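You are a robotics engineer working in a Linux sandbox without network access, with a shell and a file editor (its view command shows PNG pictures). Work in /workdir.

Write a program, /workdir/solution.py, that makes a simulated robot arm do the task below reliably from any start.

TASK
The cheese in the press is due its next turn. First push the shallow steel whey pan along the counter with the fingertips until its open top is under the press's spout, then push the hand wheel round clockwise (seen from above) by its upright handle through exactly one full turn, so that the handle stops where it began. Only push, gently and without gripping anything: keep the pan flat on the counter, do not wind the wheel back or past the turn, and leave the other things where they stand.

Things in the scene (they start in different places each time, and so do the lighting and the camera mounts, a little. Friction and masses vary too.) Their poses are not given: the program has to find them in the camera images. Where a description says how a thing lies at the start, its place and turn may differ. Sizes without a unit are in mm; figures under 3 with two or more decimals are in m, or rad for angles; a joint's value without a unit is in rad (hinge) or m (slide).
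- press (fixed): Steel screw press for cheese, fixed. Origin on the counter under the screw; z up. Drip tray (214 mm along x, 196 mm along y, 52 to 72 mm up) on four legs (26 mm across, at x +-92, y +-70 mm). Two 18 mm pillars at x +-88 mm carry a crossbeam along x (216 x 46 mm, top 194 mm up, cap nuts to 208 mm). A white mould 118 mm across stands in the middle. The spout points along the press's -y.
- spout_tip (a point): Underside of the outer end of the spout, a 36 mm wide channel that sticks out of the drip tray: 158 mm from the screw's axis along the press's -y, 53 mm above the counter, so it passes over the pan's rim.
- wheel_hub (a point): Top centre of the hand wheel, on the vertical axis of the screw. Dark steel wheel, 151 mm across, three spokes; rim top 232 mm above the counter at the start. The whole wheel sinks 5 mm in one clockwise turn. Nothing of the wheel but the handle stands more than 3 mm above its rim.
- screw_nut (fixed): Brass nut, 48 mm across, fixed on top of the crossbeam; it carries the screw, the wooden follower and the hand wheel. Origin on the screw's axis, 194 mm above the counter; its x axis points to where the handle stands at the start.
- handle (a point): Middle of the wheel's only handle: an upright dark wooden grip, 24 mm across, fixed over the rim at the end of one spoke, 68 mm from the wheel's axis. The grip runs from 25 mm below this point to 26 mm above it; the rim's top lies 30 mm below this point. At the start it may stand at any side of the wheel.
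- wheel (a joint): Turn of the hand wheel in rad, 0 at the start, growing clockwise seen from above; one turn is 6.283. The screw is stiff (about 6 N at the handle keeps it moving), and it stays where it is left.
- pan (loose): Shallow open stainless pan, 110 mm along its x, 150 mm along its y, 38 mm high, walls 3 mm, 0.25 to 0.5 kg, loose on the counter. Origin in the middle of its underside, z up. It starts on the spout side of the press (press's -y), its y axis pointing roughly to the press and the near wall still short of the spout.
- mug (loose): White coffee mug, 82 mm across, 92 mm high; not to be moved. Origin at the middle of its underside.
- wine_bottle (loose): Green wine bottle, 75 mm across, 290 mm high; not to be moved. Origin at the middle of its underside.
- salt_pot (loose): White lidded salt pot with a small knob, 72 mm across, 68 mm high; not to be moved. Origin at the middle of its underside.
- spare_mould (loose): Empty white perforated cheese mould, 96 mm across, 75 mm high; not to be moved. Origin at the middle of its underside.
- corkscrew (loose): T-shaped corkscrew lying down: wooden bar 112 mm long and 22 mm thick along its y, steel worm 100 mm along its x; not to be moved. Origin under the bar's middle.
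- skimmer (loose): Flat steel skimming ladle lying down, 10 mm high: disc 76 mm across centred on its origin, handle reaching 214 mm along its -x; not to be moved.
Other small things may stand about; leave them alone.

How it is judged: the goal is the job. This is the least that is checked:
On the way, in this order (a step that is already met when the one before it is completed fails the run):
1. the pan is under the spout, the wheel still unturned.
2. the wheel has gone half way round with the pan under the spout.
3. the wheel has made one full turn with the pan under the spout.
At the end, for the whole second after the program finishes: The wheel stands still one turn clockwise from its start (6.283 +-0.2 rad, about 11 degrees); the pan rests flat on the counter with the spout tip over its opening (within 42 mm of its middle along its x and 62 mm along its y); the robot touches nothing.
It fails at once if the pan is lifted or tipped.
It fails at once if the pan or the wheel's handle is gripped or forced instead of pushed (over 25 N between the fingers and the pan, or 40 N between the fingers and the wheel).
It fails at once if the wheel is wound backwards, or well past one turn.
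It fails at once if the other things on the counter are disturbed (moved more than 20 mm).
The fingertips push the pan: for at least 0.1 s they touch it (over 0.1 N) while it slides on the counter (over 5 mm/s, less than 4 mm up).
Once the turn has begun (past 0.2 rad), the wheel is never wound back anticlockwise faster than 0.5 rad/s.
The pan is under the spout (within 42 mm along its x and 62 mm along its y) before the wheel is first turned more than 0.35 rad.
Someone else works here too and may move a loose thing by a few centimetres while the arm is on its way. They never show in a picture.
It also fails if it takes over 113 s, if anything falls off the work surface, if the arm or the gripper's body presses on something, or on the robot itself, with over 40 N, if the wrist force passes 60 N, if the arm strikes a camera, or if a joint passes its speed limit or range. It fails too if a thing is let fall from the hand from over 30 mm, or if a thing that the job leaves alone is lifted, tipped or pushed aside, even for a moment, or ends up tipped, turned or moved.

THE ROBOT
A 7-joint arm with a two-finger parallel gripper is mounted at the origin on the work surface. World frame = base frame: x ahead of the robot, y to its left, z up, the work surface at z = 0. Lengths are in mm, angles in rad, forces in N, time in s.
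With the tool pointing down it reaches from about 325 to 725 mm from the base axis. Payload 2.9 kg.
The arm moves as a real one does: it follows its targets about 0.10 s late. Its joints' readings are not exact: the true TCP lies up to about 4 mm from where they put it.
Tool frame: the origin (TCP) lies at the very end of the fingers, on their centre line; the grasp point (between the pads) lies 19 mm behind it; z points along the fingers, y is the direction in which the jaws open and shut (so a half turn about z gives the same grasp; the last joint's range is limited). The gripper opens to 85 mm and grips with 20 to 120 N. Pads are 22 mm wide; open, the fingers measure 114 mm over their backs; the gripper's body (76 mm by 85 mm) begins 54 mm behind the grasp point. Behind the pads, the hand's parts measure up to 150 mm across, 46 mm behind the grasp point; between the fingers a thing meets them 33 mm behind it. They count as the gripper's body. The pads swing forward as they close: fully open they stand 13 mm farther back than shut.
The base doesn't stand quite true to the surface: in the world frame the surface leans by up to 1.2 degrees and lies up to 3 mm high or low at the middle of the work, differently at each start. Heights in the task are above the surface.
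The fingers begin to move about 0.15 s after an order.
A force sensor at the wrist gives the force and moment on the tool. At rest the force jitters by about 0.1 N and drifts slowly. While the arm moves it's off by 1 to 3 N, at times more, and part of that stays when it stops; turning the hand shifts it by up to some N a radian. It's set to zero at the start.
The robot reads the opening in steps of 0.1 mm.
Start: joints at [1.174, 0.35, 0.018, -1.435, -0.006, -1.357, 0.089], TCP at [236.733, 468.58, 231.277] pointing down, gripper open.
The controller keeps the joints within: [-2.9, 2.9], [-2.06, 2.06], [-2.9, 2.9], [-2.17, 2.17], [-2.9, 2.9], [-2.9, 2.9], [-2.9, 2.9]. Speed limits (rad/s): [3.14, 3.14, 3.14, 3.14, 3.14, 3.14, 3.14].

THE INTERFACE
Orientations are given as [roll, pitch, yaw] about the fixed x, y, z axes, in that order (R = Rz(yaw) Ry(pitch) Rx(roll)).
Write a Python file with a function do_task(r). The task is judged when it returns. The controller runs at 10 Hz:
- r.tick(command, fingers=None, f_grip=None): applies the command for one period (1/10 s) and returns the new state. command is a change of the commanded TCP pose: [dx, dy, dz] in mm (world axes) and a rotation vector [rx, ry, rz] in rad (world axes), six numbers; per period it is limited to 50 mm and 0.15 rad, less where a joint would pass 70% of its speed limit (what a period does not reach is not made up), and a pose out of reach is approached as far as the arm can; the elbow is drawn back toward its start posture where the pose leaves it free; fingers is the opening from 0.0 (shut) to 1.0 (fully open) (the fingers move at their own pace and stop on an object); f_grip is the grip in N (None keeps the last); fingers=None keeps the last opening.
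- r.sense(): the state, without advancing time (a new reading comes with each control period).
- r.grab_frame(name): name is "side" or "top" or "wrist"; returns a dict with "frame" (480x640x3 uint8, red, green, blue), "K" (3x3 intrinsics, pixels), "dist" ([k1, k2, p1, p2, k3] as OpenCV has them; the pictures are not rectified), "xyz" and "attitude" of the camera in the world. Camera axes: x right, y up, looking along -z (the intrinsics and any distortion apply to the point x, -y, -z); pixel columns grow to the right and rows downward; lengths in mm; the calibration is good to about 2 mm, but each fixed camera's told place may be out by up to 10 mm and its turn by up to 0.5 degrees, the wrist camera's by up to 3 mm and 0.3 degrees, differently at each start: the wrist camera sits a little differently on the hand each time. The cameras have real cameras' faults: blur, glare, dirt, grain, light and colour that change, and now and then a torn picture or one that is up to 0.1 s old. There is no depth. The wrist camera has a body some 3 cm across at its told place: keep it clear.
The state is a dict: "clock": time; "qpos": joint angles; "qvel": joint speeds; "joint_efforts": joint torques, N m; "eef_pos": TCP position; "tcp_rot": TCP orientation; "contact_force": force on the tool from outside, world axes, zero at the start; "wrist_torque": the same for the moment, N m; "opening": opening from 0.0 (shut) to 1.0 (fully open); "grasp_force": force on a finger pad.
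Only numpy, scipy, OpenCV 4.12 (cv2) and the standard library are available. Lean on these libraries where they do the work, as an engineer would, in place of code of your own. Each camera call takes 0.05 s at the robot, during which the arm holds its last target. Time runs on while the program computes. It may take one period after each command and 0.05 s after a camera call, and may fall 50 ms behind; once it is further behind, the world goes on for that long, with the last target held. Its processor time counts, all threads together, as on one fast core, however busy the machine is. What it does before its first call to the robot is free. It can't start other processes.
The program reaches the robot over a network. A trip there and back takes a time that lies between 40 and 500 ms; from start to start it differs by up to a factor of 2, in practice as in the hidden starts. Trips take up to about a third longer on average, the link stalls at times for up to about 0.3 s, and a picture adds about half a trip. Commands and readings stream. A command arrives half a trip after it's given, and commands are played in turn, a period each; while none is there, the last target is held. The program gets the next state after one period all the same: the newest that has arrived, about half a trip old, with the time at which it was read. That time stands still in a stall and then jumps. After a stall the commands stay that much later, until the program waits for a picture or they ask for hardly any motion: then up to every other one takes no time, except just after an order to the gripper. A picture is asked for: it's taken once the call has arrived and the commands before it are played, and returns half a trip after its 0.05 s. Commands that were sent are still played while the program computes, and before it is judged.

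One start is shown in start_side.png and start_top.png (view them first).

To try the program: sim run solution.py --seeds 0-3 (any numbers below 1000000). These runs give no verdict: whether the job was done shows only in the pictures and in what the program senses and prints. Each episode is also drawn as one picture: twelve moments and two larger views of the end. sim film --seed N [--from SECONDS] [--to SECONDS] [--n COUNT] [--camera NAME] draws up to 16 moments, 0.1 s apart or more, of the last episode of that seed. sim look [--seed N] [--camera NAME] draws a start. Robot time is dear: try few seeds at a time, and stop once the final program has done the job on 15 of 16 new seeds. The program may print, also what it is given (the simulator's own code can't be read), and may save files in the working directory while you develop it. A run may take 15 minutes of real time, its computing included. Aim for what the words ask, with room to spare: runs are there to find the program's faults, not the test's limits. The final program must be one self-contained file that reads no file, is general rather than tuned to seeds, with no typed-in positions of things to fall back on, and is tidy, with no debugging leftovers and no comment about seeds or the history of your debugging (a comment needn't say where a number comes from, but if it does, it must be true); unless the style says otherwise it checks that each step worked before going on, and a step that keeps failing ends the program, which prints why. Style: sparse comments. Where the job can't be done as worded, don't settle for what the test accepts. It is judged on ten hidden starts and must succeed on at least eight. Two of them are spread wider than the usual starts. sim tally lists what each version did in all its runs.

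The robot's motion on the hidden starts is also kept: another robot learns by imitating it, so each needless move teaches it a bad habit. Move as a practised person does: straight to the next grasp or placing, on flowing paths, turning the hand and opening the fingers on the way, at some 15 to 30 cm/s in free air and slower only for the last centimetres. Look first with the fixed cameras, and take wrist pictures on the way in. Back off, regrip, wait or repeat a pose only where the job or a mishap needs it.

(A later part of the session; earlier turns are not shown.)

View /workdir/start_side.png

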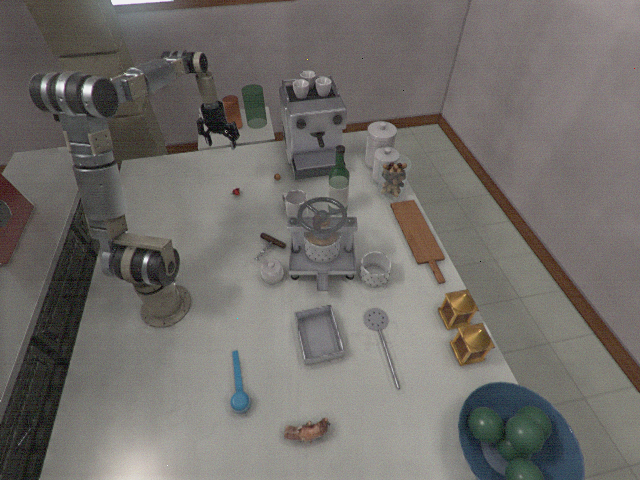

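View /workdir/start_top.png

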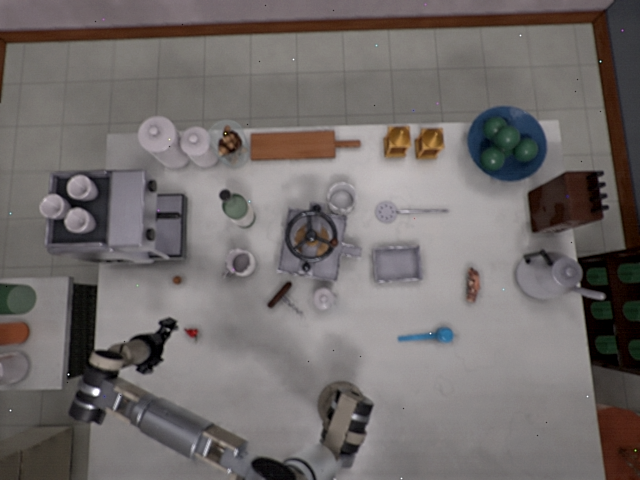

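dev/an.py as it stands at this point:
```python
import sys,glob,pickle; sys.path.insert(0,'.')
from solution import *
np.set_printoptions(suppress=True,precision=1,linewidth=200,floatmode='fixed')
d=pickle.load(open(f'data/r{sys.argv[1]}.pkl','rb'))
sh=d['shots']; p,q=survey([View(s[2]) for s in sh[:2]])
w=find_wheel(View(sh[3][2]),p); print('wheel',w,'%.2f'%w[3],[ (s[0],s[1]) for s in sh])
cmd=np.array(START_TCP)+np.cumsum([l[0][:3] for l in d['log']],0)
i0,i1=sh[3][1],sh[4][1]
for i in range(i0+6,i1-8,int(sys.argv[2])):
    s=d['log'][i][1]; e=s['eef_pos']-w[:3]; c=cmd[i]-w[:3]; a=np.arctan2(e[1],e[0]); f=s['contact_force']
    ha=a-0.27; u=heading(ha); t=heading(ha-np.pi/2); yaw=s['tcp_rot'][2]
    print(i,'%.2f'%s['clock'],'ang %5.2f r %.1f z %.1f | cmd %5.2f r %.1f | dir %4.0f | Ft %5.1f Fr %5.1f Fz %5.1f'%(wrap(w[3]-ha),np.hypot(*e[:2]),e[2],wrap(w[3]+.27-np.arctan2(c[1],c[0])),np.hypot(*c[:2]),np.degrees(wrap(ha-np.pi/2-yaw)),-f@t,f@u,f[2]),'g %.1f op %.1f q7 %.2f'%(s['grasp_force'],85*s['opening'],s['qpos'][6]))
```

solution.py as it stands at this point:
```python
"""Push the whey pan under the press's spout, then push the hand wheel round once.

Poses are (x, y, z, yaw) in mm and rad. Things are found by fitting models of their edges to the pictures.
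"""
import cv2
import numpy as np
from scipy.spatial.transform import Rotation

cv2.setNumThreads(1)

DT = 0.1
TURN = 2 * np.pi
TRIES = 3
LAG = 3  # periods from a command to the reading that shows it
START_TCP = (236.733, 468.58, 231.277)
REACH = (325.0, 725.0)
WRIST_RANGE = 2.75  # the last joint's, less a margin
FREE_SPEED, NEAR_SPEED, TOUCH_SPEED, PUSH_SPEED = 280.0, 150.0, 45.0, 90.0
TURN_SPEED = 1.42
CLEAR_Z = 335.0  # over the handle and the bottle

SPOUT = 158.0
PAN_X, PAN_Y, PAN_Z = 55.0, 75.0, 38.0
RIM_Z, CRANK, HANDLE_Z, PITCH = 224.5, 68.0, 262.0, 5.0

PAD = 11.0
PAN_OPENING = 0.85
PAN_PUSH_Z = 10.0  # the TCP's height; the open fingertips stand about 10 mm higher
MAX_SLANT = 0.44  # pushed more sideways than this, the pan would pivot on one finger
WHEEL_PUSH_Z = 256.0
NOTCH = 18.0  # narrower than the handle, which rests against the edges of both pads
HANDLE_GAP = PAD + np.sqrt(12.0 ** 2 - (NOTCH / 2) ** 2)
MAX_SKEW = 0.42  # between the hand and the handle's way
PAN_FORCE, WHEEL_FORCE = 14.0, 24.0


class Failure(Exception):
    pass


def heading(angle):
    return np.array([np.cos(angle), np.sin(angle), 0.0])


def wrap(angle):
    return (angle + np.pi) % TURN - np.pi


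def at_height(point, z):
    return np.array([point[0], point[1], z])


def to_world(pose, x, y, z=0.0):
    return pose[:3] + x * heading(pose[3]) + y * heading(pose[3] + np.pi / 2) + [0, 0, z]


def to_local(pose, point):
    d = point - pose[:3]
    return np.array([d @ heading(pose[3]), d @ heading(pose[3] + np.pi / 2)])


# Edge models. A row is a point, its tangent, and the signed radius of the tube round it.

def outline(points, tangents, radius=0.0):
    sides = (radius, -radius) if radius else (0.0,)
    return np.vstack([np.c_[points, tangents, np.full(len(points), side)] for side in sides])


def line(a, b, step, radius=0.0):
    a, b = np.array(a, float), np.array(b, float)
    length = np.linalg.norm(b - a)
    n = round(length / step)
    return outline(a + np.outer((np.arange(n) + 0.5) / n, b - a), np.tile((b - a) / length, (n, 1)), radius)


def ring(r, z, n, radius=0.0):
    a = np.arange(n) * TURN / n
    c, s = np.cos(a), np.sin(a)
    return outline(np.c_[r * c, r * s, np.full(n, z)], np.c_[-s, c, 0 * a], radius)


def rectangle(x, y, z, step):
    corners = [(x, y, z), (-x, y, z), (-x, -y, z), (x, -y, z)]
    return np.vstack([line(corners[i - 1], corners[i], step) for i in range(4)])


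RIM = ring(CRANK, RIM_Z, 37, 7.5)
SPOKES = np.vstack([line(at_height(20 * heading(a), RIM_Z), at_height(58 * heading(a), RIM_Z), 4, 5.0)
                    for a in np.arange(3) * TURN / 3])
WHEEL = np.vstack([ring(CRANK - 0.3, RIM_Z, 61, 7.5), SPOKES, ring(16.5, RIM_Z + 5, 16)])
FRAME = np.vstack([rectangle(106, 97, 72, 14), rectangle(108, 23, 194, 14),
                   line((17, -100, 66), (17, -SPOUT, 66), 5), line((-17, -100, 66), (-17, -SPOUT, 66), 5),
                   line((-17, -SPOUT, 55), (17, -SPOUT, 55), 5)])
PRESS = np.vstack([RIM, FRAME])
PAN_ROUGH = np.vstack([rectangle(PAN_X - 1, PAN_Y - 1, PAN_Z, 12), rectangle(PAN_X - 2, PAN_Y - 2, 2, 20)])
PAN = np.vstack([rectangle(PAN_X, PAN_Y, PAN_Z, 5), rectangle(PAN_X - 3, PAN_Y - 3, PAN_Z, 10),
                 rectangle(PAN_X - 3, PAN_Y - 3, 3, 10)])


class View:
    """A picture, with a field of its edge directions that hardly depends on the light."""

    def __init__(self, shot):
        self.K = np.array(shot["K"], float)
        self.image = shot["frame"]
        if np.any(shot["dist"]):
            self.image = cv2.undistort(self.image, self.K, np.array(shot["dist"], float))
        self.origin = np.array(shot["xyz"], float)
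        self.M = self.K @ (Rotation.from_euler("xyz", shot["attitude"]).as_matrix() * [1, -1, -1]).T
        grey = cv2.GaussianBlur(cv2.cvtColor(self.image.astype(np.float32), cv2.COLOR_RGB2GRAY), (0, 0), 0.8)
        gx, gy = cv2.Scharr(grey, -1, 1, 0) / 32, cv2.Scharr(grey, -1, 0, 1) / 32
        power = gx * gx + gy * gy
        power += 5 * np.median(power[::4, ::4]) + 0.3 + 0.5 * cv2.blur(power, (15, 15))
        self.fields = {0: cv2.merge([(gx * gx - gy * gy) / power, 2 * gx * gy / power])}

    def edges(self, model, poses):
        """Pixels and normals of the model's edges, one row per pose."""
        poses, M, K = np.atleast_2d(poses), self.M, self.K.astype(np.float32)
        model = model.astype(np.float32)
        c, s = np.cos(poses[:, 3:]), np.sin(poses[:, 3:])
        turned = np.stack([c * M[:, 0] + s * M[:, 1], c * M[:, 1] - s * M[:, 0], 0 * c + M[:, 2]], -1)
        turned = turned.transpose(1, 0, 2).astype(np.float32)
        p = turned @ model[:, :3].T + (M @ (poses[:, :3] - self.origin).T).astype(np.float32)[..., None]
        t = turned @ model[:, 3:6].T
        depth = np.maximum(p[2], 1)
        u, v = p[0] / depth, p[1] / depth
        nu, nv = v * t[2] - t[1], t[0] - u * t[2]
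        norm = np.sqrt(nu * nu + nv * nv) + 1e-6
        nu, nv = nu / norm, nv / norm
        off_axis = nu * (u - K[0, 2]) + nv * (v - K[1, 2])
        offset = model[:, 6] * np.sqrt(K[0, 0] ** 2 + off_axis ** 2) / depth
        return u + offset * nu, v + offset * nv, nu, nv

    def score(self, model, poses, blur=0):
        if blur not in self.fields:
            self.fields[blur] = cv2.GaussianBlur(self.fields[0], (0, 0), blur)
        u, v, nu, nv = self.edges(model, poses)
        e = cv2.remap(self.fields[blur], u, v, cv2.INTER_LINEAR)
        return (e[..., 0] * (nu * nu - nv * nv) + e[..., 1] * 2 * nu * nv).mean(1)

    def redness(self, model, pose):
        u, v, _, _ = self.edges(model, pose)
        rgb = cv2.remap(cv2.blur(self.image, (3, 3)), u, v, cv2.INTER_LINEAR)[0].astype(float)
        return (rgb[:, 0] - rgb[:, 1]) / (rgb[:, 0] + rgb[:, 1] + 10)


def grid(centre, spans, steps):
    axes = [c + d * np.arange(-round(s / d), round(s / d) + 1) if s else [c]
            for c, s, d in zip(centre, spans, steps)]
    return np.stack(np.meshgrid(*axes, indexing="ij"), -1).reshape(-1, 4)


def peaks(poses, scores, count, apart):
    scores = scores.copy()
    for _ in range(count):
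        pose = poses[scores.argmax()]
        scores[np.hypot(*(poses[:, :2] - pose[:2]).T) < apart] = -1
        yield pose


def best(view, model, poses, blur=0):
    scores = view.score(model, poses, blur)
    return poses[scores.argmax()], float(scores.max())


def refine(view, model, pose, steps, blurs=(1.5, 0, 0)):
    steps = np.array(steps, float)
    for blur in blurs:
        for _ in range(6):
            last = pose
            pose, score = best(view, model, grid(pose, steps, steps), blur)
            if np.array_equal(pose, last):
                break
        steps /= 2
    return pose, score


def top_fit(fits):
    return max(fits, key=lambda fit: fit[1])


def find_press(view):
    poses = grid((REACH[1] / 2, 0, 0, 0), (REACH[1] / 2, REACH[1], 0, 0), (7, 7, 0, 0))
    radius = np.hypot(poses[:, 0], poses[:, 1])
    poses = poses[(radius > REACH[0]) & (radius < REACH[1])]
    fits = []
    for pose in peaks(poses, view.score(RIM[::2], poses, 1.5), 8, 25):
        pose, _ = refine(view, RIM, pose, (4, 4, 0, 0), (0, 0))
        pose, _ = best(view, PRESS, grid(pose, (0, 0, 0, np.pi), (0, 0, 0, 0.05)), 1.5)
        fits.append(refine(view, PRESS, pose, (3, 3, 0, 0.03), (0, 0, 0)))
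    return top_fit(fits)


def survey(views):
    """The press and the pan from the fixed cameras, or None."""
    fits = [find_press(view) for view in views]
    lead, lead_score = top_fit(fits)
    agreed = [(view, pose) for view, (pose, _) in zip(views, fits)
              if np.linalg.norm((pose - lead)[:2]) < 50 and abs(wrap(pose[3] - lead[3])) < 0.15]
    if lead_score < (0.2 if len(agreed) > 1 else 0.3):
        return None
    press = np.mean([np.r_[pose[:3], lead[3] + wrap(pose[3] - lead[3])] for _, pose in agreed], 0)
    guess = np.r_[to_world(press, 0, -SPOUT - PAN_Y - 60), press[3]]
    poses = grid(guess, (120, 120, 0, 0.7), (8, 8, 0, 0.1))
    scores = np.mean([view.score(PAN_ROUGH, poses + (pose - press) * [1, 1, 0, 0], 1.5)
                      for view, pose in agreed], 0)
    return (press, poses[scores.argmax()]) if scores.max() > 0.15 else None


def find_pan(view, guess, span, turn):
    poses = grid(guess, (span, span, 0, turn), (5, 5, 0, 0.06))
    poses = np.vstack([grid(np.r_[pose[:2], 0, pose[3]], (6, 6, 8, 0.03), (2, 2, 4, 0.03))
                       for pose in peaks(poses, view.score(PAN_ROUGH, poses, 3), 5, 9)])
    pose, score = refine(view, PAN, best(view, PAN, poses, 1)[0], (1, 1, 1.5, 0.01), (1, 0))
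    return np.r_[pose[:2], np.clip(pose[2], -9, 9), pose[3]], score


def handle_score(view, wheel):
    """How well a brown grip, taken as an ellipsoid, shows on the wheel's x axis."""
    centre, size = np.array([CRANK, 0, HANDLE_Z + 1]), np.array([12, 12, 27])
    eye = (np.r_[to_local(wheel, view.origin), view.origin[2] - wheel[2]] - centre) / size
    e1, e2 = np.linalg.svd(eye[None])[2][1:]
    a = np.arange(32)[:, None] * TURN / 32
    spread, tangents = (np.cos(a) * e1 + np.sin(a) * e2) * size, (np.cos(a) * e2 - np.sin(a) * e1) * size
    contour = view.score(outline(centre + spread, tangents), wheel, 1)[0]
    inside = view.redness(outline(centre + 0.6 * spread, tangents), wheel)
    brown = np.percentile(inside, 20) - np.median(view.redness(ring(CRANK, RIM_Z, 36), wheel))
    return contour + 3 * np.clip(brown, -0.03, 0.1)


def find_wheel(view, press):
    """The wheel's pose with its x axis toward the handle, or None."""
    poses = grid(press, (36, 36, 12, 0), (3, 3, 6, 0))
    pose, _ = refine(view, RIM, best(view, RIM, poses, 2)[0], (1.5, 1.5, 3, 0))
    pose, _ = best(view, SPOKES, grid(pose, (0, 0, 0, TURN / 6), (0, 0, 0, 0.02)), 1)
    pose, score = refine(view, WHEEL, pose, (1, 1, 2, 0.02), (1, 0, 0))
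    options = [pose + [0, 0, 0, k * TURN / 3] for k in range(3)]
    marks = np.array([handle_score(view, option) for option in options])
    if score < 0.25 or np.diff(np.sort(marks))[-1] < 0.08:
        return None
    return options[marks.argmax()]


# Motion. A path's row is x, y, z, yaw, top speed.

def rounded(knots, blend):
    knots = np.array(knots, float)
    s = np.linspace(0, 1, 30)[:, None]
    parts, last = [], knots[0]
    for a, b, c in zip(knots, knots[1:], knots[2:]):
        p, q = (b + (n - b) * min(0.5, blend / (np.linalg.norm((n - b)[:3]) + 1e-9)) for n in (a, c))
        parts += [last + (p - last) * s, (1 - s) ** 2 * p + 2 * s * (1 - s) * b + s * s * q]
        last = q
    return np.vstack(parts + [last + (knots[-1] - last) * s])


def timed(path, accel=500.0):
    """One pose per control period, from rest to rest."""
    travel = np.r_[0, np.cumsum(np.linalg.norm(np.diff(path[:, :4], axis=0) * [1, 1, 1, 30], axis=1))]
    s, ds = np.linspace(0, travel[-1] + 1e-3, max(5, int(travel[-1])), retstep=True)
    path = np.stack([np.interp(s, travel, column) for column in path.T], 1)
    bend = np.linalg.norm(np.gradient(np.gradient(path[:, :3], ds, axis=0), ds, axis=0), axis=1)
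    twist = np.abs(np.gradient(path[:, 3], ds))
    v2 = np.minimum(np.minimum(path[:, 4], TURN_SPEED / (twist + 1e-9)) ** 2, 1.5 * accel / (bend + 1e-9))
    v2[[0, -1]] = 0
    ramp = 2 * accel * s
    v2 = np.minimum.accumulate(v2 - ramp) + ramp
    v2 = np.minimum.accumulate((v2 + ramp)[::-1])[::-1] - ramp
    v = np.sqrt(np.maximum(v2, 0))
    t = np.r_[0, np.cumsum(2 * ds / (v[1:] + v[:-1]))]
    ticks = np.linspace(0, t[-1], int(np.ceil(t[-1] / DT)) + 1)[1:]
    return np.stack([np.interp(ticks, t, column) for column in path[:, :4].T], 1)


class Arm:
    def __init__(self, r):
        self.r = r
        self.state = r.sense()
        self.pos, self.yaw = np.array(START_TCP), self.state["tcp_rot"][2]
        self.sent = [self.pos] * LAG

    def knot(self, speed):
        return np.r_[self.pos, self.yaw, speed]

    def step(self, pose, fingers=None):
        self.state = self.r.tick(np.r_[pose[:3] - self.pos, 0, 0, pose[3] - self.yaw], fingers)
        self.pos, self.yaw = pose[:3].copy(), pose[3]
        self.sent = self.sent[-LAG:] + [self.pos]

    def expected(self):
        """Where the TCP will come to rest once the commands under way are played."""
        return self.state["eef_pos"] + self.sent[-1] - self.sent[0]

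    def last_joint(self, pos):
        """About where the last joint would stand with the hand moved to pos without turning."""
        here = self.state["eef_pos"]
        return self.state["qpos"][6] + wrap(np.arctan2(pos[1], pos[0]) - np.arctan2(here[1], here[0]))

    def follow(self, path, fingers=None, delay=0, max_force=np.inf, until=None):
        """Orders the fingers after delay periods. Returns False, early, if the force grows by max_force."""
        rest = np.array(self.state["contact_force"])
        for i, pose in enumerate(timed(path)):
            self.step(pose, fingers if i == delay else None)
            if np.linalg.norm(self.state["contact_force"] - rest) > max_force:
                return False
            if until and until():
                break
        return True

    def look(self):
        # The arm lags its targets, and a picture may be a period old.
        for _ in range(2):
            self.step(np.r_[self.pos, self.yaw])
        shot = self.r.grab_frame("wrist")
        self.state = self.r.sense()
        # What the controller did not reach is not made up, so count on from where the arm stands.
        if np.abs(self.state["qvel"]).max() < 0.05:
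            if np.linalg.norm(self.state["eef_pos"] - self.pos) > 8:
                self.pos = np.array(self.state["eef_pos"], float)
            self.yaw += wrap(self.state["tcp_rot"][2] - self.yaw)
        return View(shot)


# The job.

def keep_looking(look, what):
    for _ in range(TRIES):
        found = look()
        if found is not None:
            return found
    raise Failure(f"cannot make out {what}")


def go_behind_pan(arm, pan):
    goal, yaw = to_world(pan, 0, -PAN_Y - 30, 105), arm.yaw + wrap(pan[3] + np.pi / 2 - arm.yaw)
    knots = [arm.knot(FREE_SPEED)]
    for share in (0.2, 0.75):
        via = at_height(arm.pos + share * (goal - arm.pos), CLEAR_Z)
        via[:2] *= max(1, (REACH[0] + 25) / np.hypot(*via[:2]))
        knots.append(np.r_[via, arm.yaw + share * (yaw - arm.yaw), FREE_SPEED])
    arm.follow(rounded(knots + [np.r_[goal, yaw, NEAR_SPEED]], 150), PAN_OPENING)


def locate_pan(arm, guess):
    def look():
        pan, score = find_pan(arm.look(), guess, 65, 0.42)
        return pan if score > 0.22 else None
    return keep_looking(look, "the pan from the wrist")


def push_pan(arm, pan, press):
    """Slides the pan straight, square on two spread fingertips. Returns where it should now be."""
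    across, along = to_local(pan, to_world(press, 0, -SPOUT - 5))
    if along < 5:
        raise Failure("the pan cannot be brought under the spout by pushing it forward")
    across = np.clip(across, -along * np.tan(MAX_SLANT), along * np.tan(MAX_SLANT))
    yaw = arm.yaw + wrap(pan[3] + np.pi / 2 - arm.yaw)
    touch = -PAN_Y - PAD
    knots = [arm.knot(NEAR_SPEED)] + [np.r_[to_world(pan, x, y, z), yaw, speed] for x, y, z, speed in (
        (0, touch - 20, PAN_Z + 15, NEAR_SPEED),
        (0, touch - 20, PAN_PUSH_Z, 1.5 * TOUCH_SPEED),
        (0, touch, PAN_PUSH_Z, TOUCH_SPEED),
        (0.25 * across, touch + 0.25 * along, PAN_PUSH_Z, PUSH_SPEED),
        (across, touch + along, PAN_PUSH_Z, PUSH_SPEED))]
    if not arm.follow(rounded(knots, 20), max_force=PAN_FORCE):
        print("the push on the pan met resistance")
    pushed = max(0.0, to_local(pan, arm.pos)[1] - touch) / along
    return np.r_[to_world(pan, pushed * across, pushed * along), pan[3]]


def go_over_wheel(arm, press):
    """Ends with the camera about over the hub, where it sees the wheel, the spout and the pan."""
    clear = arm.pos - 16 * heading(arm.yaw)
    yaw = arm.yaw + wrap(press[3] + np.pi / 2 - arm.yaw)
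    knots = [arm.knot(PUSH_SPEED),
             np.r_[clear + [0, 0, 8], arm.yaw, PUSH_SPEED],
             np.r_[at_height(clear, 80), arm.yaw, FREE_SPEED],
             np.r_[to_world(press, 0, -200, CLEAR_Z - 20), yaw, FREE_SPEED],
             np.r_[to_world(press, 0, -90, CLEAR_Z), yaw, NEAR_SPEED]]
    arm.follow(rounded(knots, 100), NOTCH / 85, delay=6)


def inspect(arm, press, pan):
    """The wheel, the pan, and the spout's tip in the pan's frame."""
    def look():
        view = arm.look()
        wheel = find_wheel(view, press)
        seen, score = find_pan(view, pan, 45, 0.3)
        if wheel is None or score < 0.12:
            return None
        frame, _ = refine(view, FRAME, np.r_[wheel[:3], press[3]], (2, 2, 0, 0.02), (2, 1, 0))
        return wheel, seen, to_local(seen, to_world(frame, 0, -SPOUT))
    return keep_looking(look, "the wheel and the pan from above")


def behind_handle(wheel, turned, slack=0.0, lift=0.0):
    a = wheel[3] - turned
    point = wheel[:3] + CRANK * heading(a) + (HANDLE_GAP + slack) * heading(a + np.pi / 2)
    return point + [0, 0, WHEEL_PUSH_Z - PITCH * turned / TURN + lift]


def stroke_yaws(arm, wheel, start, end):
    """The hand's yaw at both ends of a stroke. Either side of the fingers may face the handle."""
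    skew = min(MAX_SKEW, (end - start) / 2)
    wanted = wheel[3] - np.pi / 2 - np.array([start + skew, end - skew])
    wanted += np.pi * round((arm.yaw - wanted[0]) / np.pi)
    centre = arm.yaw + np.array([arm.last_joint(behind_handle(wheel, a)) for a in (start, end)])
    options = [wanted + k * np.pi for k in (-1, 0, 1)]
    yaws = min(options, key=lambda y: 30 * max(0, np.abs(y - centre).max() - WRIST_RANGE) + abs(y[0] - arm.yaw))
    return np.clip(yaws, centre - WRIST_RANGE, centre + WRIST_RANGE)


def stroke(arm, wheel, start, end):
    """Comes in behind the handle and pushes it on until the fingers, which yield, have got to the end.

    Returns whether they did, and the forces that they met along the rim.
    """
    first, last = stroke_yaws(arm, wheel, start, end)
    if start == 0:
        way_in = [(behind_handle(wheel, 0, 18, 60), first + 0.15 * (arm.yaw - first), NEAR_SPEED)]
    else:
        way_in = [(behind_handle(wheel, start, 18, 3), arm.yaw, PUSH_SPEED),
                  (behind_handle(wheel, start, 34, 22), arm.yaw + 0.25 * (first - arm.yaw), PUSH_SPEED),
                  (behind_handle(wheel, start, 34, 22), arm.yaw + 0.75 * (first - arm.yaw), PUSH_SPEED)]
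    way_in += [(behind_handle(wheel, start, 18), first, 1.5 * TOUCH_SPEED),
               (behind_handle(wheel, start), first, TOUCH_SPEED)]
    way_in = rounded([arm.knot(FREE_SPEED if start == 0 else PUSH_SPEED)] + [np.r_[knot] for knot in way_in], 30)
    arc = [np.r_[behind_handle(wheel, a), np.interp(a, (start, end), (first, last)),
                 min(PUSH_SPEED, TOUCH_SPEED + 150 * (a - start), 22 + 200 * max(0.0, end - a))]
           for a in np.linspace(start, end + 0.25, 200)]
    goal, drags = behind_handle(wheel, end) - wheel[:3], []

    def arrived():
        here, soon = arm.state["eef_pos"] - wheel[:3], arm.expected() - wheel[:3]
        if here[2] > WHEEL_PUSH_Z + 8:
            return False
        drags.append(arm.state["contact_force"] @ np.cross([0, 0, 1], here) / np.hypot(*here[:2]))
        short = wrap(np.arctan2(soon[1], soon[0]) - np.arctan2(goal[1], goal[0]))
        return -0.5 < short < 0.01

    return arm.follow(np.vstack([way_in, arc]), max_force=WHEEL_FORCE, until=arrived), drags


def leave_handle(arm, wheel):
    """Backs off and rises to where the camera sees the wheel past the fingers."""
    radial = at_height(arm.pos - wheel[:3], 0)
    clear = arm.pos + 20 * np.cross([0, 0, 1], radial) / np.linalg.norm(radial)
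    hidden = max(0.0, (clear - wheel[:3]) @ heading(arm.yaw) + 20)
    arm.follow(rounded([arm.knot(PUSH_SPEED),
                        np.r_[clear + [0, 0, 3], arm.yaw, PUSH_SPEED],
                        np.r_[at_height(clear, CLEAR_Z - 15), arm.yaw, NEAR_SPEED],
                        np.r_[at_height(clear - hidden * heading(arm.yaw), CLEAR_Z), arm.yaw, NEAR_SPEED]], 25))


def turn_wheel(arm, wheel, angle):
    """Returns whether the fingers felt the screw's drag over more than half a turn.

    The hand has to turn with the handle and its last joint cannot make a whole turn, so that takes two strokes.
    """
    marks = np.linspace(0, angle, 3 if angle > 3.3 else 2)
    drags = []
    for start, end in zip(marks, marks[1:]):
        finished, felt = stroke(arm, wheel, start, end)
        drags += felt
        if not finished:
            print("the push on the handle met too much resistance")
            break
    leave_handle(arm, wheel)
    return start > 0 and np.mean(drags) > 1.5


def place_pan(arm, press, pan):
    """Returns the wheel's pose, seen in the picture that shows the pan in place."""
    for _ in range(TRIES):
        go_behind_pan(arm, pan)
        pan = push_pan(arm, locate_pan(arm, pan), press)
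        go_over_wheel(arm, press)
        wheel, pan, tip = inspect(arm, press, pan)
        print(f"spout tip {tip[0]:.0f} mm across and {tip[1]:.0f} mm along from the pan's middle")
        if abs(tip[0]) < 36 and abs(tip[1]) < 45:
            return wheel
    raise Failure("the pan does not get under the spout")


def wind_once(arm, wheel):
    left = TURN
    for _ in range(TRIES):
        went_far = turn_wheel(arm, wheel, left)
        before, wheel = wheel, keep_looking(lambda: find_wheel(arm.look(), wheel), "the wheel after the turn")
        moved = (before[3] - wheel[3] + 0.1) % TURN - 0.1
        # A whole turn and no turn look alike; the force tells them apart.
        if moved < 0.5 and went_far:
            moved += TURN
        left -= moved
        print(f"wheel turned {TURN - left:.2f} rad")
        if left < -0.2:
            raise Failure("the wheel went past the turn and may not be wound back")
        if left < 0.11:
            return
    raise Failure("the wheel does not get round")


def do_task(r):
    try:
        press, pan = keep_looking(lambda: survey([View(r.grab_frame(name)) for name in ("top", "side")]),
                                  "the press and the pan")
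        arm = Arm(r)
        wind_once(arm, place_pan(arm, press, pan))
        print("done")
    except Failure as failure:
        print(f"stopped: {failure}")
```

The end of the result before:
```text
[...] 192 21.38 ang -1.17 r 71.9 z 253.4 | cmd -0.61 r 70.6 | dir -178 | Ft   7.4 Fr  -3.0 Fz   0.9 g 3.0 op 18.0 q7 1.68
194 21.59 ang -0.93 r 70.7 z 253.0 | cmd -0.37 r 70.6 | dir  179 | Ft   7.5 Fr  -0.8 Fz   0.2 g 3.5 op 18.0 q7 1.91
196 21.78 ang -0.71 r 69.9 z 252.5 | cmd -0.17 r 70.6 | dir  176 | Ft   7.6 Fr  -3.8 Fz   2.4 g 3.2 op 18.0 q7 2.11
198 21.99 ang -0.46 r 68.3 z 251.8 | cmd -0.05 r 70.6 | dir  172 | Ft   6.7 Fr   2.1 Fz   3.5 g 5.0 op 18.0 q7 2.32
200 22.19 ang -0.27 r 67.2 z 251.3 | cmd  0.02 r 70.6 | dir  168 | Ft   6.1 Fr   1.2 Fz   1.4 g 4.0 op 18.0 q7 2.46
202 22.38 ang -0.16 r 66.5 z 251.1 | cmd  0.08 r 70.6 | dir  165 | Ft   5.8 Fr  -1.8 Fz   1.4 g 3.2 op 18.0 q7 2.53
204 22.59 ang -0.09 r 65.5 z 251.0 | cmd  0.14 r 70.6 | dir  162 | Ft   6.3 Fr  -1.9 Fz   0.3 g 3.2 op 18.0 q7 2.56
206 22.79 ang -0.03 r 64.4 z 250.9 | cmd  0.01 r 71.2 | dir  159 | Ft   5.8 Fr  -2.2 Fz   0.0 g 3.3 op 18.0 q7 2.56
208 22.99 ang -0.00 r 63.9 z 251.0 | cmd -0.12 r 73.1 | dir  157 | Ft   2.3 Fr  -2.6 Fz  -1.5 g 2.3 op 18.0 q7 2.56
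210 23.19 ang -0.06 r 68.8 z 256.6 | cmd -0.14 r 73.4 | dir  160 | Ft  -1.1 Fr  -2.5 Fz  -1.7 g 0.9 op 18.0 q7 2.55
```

```bash
cd /workdir; python3 - <<'E'
import glob,pickle,numpy as np
np.set_printoptions(suppress=True,precision=2,linewidth=200)
for f in sorted(glob.glob('data/r*.pkl')):
    d=pickle.load(open(f,'rb')); L=d['log']
    v=np.array([l[1]['qvel'] for l in L]); q=np.array([l[1]['qpos'] for l in L]); p=np.array([l[1]['eef_pos'] for l in L])
    print(f,np.abs(v).max(0),np.abs(v).argmax(0),[s[1] for s in d['shots']]); i=q[:,3].argmax(); print(q[i],p[i],np.hypot(*p[i,:2]))
# rough planar kinematics: wrist distance vs elbow angle
from scipy.optimize import least_squares
Q=[];P=[]
for f in glob.glob('data/r*.pkl'):
    for l in pickle.load(open(f,'rb'))['log']: Q.append(l[1]['qpos']);P.append(l[1]['eef_pos'])
Q=np.array(Q);P=np.array(P);r=np.hypot(P[:,0],P[:,1])
def res(x): return np.sqrt(x[0]**2+x[1]**2+2*x[0]*x[1]*np.cos(Q[:,3]+x[2]))-np.hypot(r-x[4],P[:,2]+x[3])
s=least_squares(res,[400,380,0,0,0]); print(s.x,np.abs(s.fun).max())
for z in (10,105,256,320,335): print(z,np.sqrt((s.x[0]+s.x[1])**2-(z+s.x[3])**2)+s.x[4])
E
```

View /workdir/pics/film_29_22.png

```text
data/r3196_12930.pkl [0.63 0.36 0.34 0.47 0.18 0.67 1.78] [ 26   8  20  85 210  84 106] [0, 0, 44, 96, 219]
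[ 0.15  0.41  0.09 -1.25 -0.03 -1.48  1.19] [553.86  76.53 267.81] 559.1247065263319
data/r3241_13218.pkl [0.62 0.54 0.3  0.75 0.26 0.64 1.38] [ 25 201 157 201  17  86 169] [0, 0, 46, 98, 195, 255]
[ 0.05  0.77  0.29 -0.55 -0.21 -1.84 -0.35] [678.45  50.91 313.01] 680.3534188585103
data/r3624_13116.pkl [0.6  0.36 0.29 0.53 0.21 0.62 1.36] [ 23 195 147 101 146  85 158] [0, 0, 44, 96, 189, 240]
[ 0.18  0.72  0.21 -0.63 -0.14 -1.8  -0.69] [656.25 126.64 309.9 ] 668.3541097576792
[389.29 389.27  -0.12  58.56  46.7 ] 17.39923523232028
10 822.2316653812326
105 807.8821763942922
256 758.8817130297508
320 727.0259487003751
335 718.460125144542
```

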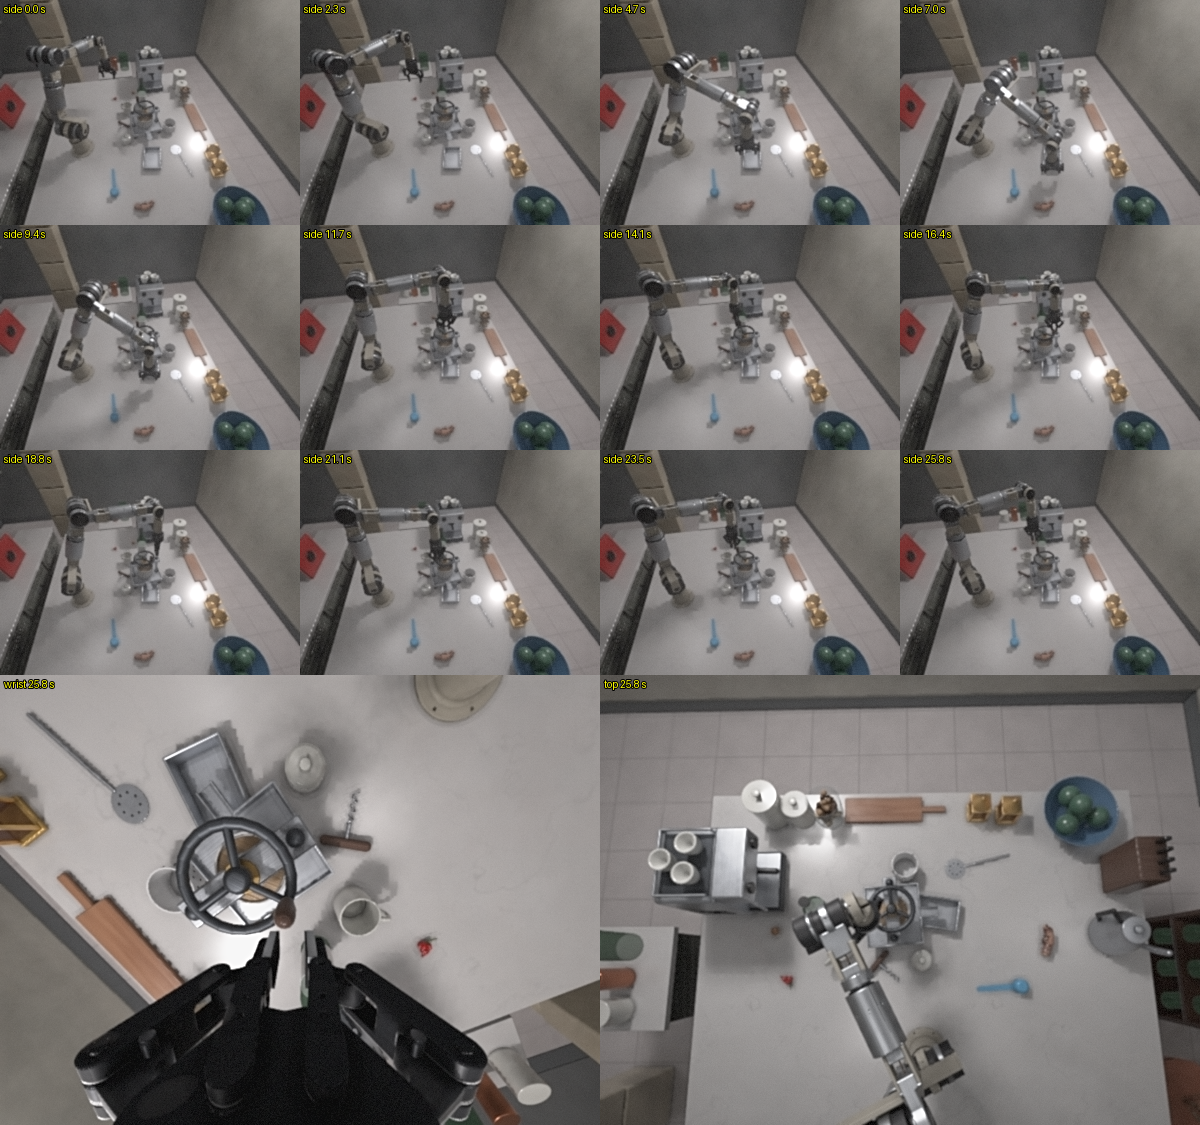

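```bash
cd /workdir; python3 - <<'E'
s=open('solution.py').read()
def rep(a,b):
    global s
    assert a in s,a
    s=s.replace(a,b)
rep(s[s.index("class Arm:"):s.index("    def look(self)")],'''def within_reach(path):
    """Draws in the points that would stretch the arm straight; it reaches less far higher up."""
    limit = np.minimum(785.0, 750.0 - 0.8 * (path[:, 2] - WHEEL_PUSH_Z))
    scale = np.minimum(1.0, limit / np.hypot(path[:, 0], path[:, 1]))
    return np.c_[path[:, :2] * scale[:, None], path[:, 2:]]


class Arm:
    def __init__(self, r):
        self.r = r
        self.state = r.sense()
        self.pos, self.yaw = np.array(START_TCP), self.state["tcp_rot"][2]
        self.sent = [self.pos] * LAG
        self.free_force = np.array(self.state["contact_force"])
        self.felt = []

    def knot(self, speed):
        return np.r_[self.pos, self.yaw, speed]

    def step(self, pose, fingers=None):
        self.state = self.r.tick(np.r_[pose[:3] - self.pos, 0, 0, pose[3] - self.yaw], fingers)
        self.pos, self.yaw = pose[:3].copy(), pose[3]
        self.sent = self.sent[-LAG:] + [self.pos]
        self.felt.append((np.array(self.state["eef_pos"]), self.state["contact_force"] - self.free_force))

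    def expected(self):
        """Where the TCP will come to rest once the commands under way are played."""
        return self.state["eef_pos"] + self.sent[-1] - self.sent[0]

    def last_joint(self, pos):
        """About where the last joint would stand with the hand moved to pos at the commanded yaw."""
        here = self.state["eef_pos"]
        swing = wrap(np.arctan2(pos[1], pos[0]) - np.arctan2(here[1], here[0]))
        return self.state["qpos"][6] + swing - wrap(self.yaw - self.state["tcp_rot"][2])

    def follow(self, path, fingers=None, delay=0, max_force=np.inf, until=None):
        """Orders the fingers after delay periods. Returns False, early, if the force passes max_force."""
        for i, pose in enumerate(timed(within_reach(path))):
            self.step(pose, fingers if i == delay else None)
            if np.linalg.norm(self.felt[-1][1]) > max_force:
                return False
            if until and until():
                break
        return True

''')
rep('''        self.state = self.r.sense()
        # What''','''        self.state = self.r.sense()
        self.free_force, self.felt = np.array(self.state["contact_force"]), []
        # What''')
rep("        for _ in range(2):\n            self.step(np.r_[self.pos, self.yaw])","        for _ in range(2):\n            self.step(np.r_[self.pos, self.yaw])")
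rep(s[s.index('def behind_handle'):s.index("def place_pan")],'''def behind_handle(wheel, turned, skew=0.0, slack=0.0, lift=0.0):
    """The TCP's place with the handle in the notch, or slack short of that, the hand skewed anticlockwise."""
    a = wheel[3] - turned
    back = a + np.pi / 2
    point = wheel[:3] + CRANK * heading(a) + HANDLE_GAP * heading(back + skew) + slack * heading(back)
    return point + [0, 0, WHEEL_PUSH_Z - PITCH * turned / TURN + lift]


def still_to_go(wheel, pos, goal):
    """The clockwise angle about the screw from pos to goal."""
    (x, y), (gx, gy) = (pos - wheel[:3])[:2], (goal - wheel[:3])[:2]
    return wrap(np.arctan2(y, x) - np.arctan2(gy, gx))


def stroke_yaws(arm, wheel, start, end):
    """The hand's yaws and skews at both ends of a stroke. Either side of the fingers may face the handle."""
    skews = min(MAX_SKEW, (end - start) / 2) * np.array([-1, 1])
    wanted = wheel[3] - np.pi / 2 - np.array([start, end]) + skews
    wanted += np.pi * round((arm.yaw - wanted[0]) / np.pi)
    centre = arm.yaw + np.array([arm.last_joint(behind_handle(wheel, a)) for a in (start, end)])
    wanted = min((wanted + k * np.pi for k in (-1, 0, 1)),
                 key=lambda yaws: 30 * max(0, np.abs(yaws - centre).max() - WRIST_RANGE) + abs(yaws[0] - arm.yaw))
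    yaws = np.clip(wanted, centre - WRIST_RANGE, centre + WRIST_RANGE)
    return yaws, skews + yaws - wanted


def stroke(arm, wheel, start, end, exact):
    """Comes in behind the handle and pushes it on. Returns the angle reached, or None if the force was too high.

    The arm yields to the screw's stiffness, so an exact stroke creeps on until the TCP itself has arrived.
    """
    yaws, skews = stroke_yaws(arm, wheel, start, end)

    def knot(slack, lift, turned, speed):
        return np.r_[behind_handle(wheel, start, skews[0], slack, lift), arm.yaw + turned * (yaws[0] - arm.yaw), speed]

    if start == 0:
        way_in = [arm.knot(FREE_SPEED), knot(18, 60, 0.85, NEAR_SPEED)]
    else:
        way_in = [arm.knot(PUSH_SPEED), np.r_[behind_handle(wheel, start, MAX_SKEW, 16, 2), arm.yaw, PUSH_SPEED],
                  knot(30, 20, 0.25, PUSH_SPEED), knot(30, 20, 0.75, PUSH_SPEED)]
    way_in += [knot(16, 0, 1, 1.5 * TOUCH_SPEED), knot(0, 0, 1, TOUCH_SPEED)]
    arc = []
    for a in np.linspace(start, end + (0.35 if exact else 0.1), 200):
        speed = min(PUSH_SPEED, TOUCH_SPEED + 150 * (a - start), 25 + 200 * max(0, end - a) if exact else np.inf)
        skew, yaw = (np.interp(a, (start, end), ends) for ends in (skews, yaws))
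        arc.append(np.r_[behind_handle(wheel, a, skew), yaw, speed])
    goal = behind_handle(wheel, end, skews[1])

    def arrived():
        return exact and abs(arm.yaw - yaws[1]) < 0.2 and still_to_go(wheel, arm.pos, goal) < 0.05 \\
            and -0.4 < still_to_go(wheel, arm.expected(), goal) < 0.015 and arm.pos[2] < goal[2] + 3

    if arm.follow(np.vstack([rounded(way_in, 30), arc]), max_force=WHEEL_FORCE, until=arrived):
        return end - still_to_go(wheel, arm.expected(), goal)
    print("the push on the handle met too much resistance")
    return None


def leave_handle(arm, wheel):
    """Backs off and rises to where the camera sees the wheel past the fingers."""
    here = at_height(arm.expected(), arm.pos[2])
    back = np.cross([0, 0, 1], here - wheel[:3])
    clear = here + 16 * back / np.linalg.norm(back)
    hidden = max(0.0, (clear - wheel[:3]) @ heading(arm.yaw) + 20)
    arm.follow(rounded([arm.knot(PUSH_SPEED),
                        np.r_[clear + [0, 0, 2], arm.yaw, PUSH_SPEED],
                        np.r_[at_height(clear, CLEAR_Z - 15), arm.yaw, NEAR_SPEED],
                        np.r_[at_height(clear - hidden * heading(arm.yaw), CLEAR_Z), arm.yaw, NEAR_SPEED]], 25))


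def turn_wheel(arm, wheel, angle):
    """Returns whether the fingers felt the screw's drag over more than half a turn.

    The hand has to turn with the handle and its last joint cannot make a whole turn, so that takes two strokes.
    """
    halfway = stroke(arm, wheel, 0.0, angle / 2, exact=False) if angle > 3.3 else 0.0
    if halfway is not None:
        stroke(arm, wheel, halfway, angle, exact=True)
    drags = [force @ np.cross([0, 0, 1], pos - wheel[:3]) / CRANK
             for pos, force in arm.felt if pos[2] < wheel[2] + WHEEL_PUSH_Z + 6]
    leave_handle(arm, wheel)
    return bool(halfway and drags) and np.mean(drags) > 1.5


''')
rep('''        return exact and abs(arm.yaw - yaws[1]) < 0.2 and still_to_go(wheel, arm.pos, goal) < 0.05 \\
            and -0.4 < still_to_go(wheel, arm.expected(), goal) < 0.015 and arm.pos[2] < goal[2] + 3

    if arm.follow(np.vstack([rounded(way_in, 30), arc]), max_force=WHEEL_FORCE, until=arrived):''','''        return np.linalg.norm(arm.pos - goal) < 30 and abs(arm.pos[2] - goal[2]) < 2 \\
            and still_to_go(wheel, arm.expected(), goal) < 0.015

    if arm.follow(np.vstack([rounded(way_in, 30), arc]), max_force=WHEEL_FORCE, until=arrived if exact else None):''')
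open('solution.py','w').write(s)
E
cat solution.py dev/rec.py > dev/try.py; sim run dev/try.py --seeds 20,23-25 | grep -v drawn;  for k in 3241_13218; do python3 dev/an.py $k 2; done
```

```text
seed 20: ran (24.79 s, 0.47 s of it while the program computed)
  peaks (forces smoothed over 0.04 s; joint_speed as a share of its limit): {'wrist_N': 17.2, 'joint_speed': 0.48}
  printed:
    spout tip -11 mm across and 13 mm along from the pan's middle
    wheel turned 6.26 rad
    done
    rec 3241_13218
seed 23: ran (23.94 s, 0.31 s of it while the program computed)
  peaks (forces smoothed over 0.04 s; joint_speed as a share of its limit): {'wrist_N': 14.81, 'joint_speed': 0.55}
  printed:
    spout tip -7 mm across and 11 mm along from the pan's middle
    wheel turned 6.30 rad
    done
    rec 3202_13285
seed 24: ran (24.47 s, 0.41 s of it while the program computed)
  peaks (forces smoothed over 0.04 s; joint_speed as a share of its limit): {'wrist_N': 18.85, 'joint_speed': 0.72}
  printed:
    spout tip 1 mm across and 20 mm along from the pan's middle
    wheel turned 6.35 rad
    done
    rec 3111_13047
seed 25: ran (24.2 s, 0.39 s of it while the program computed)
  peaks (forces smoothed over 0.04 s; joint_speed as a share of its limit): {'wrist_N': 21.22, 'joint_speed': 0.44}
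  printed:
    spout tip 0 mm across and 17 mm along from the pan's middle
    wheel turned 6.20 rad
    done
    rec 3339_13216
4 run
wheel [612.2  61.9   0.0   2.8] 2.83 [('top', 0), ('side', 0), ('wrist', 46), ('wrist', 98), ('wrist', 215)]
104 12.13 ang -0.97 r 72.5 z 324.8 | cmd -0.33 r 76.9 | dir   61 | Ft   0.8 Fr  -1.1 Fz  -0.3 g 0.0 op 18.0 q7 -1.05
106 12.34 ang -0.42 r 72.2 z 317.3 | cmd -0.16 r 82.9 | dir   38 | Ft   1.3 Fr  -0.4 Fz   0.1 g 0.0 op 18.0 q7 -0.85
108 12.53 ang -0.12 r 79.6 z 300.8 | cmd -0.15 r 82.8 | dir   26 | Ft  -0.9 Fr   0.3 Fz  -1.5 g 0.0 op 18.0 q7 -0.73
110 12.73 ang -0.10 r 82.0 z 278.6 | cmd -0.10 r 81.3 | dir   28 | Ft   0.7 Fr  -1.3 Fz  -1.4 g 0.0 op 18.0 q7 -0.68
112 12.93 ang -0.17 r 81.7 z 265.3 | cmd  0.02 r 78.2 | dir   34 | Ft   0.5 Fr  -1.5 Fz   0.8 g 0.0 op 18.0 q7 -0.65
114 13.14 ang -0.04 r 79.9 z 256.6 | cmd  0.14 r 77.3 | dir   26 | Ft  -0.4 Fr  -0.3 Fz  -0.6 g 0.0 op 18.0 q7 -0.63
116 13.34 ang  0.05 r 79.2 z 254.3 | cmd  0.32 r 76.5 | dir   24 | Ft   1.4 Fr   4.8 Fz   0.7 g 2.7 op 18.0 q7 -0.57
118 13.54 ang  0.20 r 78.9 z 254.1 | cmd  0.54 r 75.5 | dir   22 | Ft   6.4 Fr   5.8 Fz   3.5 g 5.0 op 18.0 q7 -0.43
120 13.74 ang  0.42 r 78.2 z 253.6 | cmd  0.76 r 74.5 | dir   19 | Ft   8.6 Fr   4.8 Fz   3.1 g 5.6 op 18.0 q7 -0.24
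122 13.94 ang  0.67 r 76.7 z 253.1 | cmd  0.99 r 73.4 | dir   15 | Ft   6.2 Fr   1.9 Fz   1.0 g 3.1 op 18.0 q7 -0.06
124 14.12 ang  0.87 r 75.7 z 252.8 | cmd  1.22 r 72.3 | dir   12 | Ft   5.4 Fr   0.3 Fz   0.2 g 3.0 op 18.0 q7 0.10
126 14.34 ang  1.12 r 74.7 z 252.6 | cmd  1.46 r 71.1 | dir    8 | Ft   3.2 Fr  -0.3 Fz   1.3 g 2.7 op 18.0 q7 0.29
128 14.53 ang  1.34 r 73.9 z 252.5 | cmd  1.70 r 69.9 | dir    5 | Ft   3.2 Fr  -2.2 Fz  -0.7 g 3.3 op 18.0 q7 0.45
130 14.74 ang  1.57 r 72.6 z 252.1 | cmd  1.94 r 68.7 | dir    2 | Ft   1.7 Fr  -4.4 Fz   1.6 g 3.6 op 18.0 q7 0.63
132 14.93 ang  1.79 r 71.5 z 251.8 | cmd  2.19 r 67.5 | dir   -0 | Ft   2.6 Fr  -5.3 Fz  -0.4 g 4.1 op 18.0 q7 0.78
134 15.12 ang  1.99 r 70.8 z 251.4 | cmd  2.44 r 66.2 | dir   -2 | Ft   2.5 Fr  -7.8 Fz   1.0 g 4.7 op 18.0 q7 0.94
136 15.34 ang  2.20 r 70.4 z 251.4 | cmd  2.69 r 64.9 | dir   -3 | Ft   2.0 Fr  -6.1 Fz   3.5 g 5.0 op 18.0 q7 1.12
138 15.54 ang  2.41 r 69.8 z 251.5 | cmd  2.95 r 63.6 | dir   -5 | Ft   3.5 Fr  -0.7 Fz   1.0 g 3.4 op 18.0 q7 1.28
140 15.73 ang  2.62 r 67.9 z 251.2 | cmd -3.09 r 62.7 | dir   -6 | Ft   2.2 Fr   2.1 Fz   1.0 g 3.8 op 18.0 q7 1.43
142 15.94 ang  2.85 r 66.2 z 251.4 | cmd -3.09 r 62.7 | dir  -11 | Ft   4.1 Fr   8.3 Fz  -1.2 g 6.1 op 18.0 q7 1.56
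144 16.13 ang  2.98 r 64.5 z 250.5 | cmd  2.94 r 65.1 | dir  -16 | Ft   1.0 Fr   2.7 Fz   7.3 g 4.2 op 18.0 q7 1.59
146 16.33 ang  2.97 r 64.0 z 250.2 | cmd  2.77 r 74.8 | dir  -15 | Ft  -4.6 Fr   3.1 Fz  -0.2 g 0.0 op 18.0 q7 1.61
148 16.53 ang  2.82 r 70.2 z 259.7 | cmd  2.74 r 83.4 | dir  -12 | Ft  -5.8 Fr   3.0 Fz   0.6 g 0.0 op 18.0 q7 1.53
150 16.73 ang  2.69 r 81.1 z 267.4 | cmd  2.73 r 87.4 | dir  -21 | Ft  -2.9 Fr   2.8 Fz   0.5 g 0.0 op 18.0 q7 1.30
152 16.93 ang  2.70 r 85.9 z 271.8 | cmd  2.73 r 89.0 | dir  -36 | Ft  -5.0 Fr   3.6 Fz   0.8 g 0.0 op 18.0 q7 1.03
154 17.14 ang  2.72 r 87.8 z 274.1 | cmd  2.73 r 89.2 | dir  -55 | Ft  -2.3 Fr   2.6 Fz   0.2 g 0.0 op 18.0 q7 0.74
156 17.32 ang  2.72 r 89.3 z 273.8 | cmd  2.73 r 88.8 | dir  -71 | Ft  -2.6 Fr   3.4 Fz   0.3 g 0.0 op 18.0 q7 0.49
158 17.53 ang  2.73 r 88.9 z 269.6 | cmd  2.76 r 87.7 | dir  -88 | Ft  -1.4 Fr   3.0 Fz   0.7 g 0.0 op 18.0 q7 0.20
160 17.74 ang  2.75 r 87.9 z 266.8 | cmd  2.81 r 85.2 | dir -106 | Ft  -1.4 Fr   2.6 Fz   0.4 g 0.0 op 18.0 q7 -0.09
162 17.94 ang  2.79 r 85.9 z 261.0 | cmd  2.91 r 81.4 | dir -124 | Ft  -0.1 Fr   2.3 Fz   0.3 g 0.0 op 18.0 q7 -0.37
164 18.13 ang  2.87 r 82.5 z 253.3 | cmd  3.04 r 78.1 | dir -143 | Ft  -0.8 Fr   0.3 Fz   1.2 g 0.0 op 18.0 q7 -0.61
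166 18.33 ang  3.00 r 79.4 z 250.8 | cmd -3.12 r 77.2 | dir -155 | Ft   0.4 Fr   1.1 Fz  -0.3 g 0.0 op 18.0 q7 -0.71
168 18.54 ang  3.04 r 77.8 z 252.1 | cmd -2.93 r 76.5 | dir -155 | Ft   0.8 Fr   0.8 Fz   0.2 g 0.4 op 18.0 q7 -0.67
170 18.74 ang -3.13 r 77.5 z 252.5 | cmd -2.71 r 75.5 | dir -155 | Ft   7.2 Fr   6.0 Fz  -1.7 g 4.4 op 18.0 q7 -0.58
172 18.93 ang -2.91 r 76.6 z 252.5 | cmd -2.48 r 74.5 | dir -158 | Ft  10.7 Fr  10.5 Fz  -2.7 g 7.3 op 18.0 q7 -0.44
174 19.14 ang -2.63 r 75.0 z 252.5 | cmd -2.25 r 73.5 | dir -162 | Ft  10.8 Fr   9.3 Fz  -2.3 g 5.8 op 18.0 q7 -0.29
176 19.33 ang -2.38 r 73.6 z 252.4 | cmd -2.01 r 72.4 | dir -167 | Ft   9.6 Fr   4.9 Fz  -0.8 g 4.1 op 18.0 q7 -0.15
178 19.53 ang -2.14 r 72.5 z 252.3 | cmd -1.78 r 71.2 | dir -171 | Ft  10.8 Fr   1.7 Fz  -1.4 g 3.1 op 18.0 q7 0.01
180 19.73 ang -1.91 r 71.9 z 252.1 | cmd -1.53 r 70.1 | dir -174 | Ft  11.0 Fr  -0.5 Fz  -3.5 g 2.9 op 18.0 q7 0.16
182 19.94 ang -1.65 r 71.3 z 252.1 | cmd -1.29 r 68.9 | dir -177 | Ft  12.9 Fr  -2.1 Fz  -3.3 g 3.4 op 18.0 q7 0.34
184 20.12 ang -1.43 r 70.7 z 252.3 | cmd -1.04 r 67.7 | dir  180 | Ft  11.4 Fr  -1.9 Fz  -4.5 g 3.4 op 18.0 q7 0.51
186 20.32 ang -1.20 r 70.1 z 252.4 | cmd -0.79 r 66.5 | dir  177 | Ft  11.5 Fr  -3.4 Fz  -3.4 g 3.4 op 18.0 q7 0.70
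188 20.54 ang -0.96 r 70.1 z 252.3 | cmd -0.53 r 65.2 | dir  176 | Ft  12.6 Fr  -4.5 Fz  -5.2 g 3.5 op 18.0 q7 0.91
190 20.73 ang -0.76 r 70.0 z 252.4 | cmd -0.27 r 64.0 | dir  175 | Ft  12.5 Fr  -4.5 Fz  -5.5 g 3.2 op 18.0 q7 1.12
192 20.93 ang -0.56 r 69.6 z 252.4 | cmd -0.10 r 63.1 | dir  175 | Ft  14.1 Fr   0.7 Fz  -3.2 g 4.0 op 18.0 q7 1.33
194 21.13 ang -0.39 r 68.8 z 252.1 | cmd -0.00 r 62.7 | dir  173 | Ft  14.5 Fr   7.5 Fz  -1.0 g 7.9 op 18.0 q7 1.49
196 21.32 ang -0.28 r 68.5 z 252.0 | cmd  0.08 r 62.7 | dir  171 | Ft  13.1 Fr  10.6 Fz  -0.6 g 9.0 op 18.0 q7 1.58
198 21.52 ang -0.20 r 67.4 z 251.6 | cmd  0.16 r 62.7 | dir  168 | Ft  13.2 Fr   9.6 Fz   3.7 g 8.5 op 18.0 q7 1.62
200 21.73 ang -0.10 r 65.7 z 251.1 | cmd  0.16 r 62.5 | dir  162 | Ft  12.2 Fr   2.4 Fz   4.1 g 5.6 op 18.0 q7 1.63
202 21.94 ang -0.03 r 64.8 z 250.7 | cmd -0.09 r 63.5 | dir  159 | Ft  10.5 Fr  -2.8 Fz   2.8 g 3.9 op 18.0 q7 1.65
204 22.14 ang -0.04 r 64.0 z 251.3 | cmd -0.25 r 66.3 | dir  158 | Ft   3.1 Fr  -3.5 Fz  -1.2 g 0.0 op 18.0 q7 1.63
206 22.33 ang -0.21 r 66.8 z 259.1 | cmd -0.26 r 66.7 | dir  168 | Ft   5.1 Fr  -4.1 Fz  -0.4 g 0.0 op 18.0 q7 1.61
```

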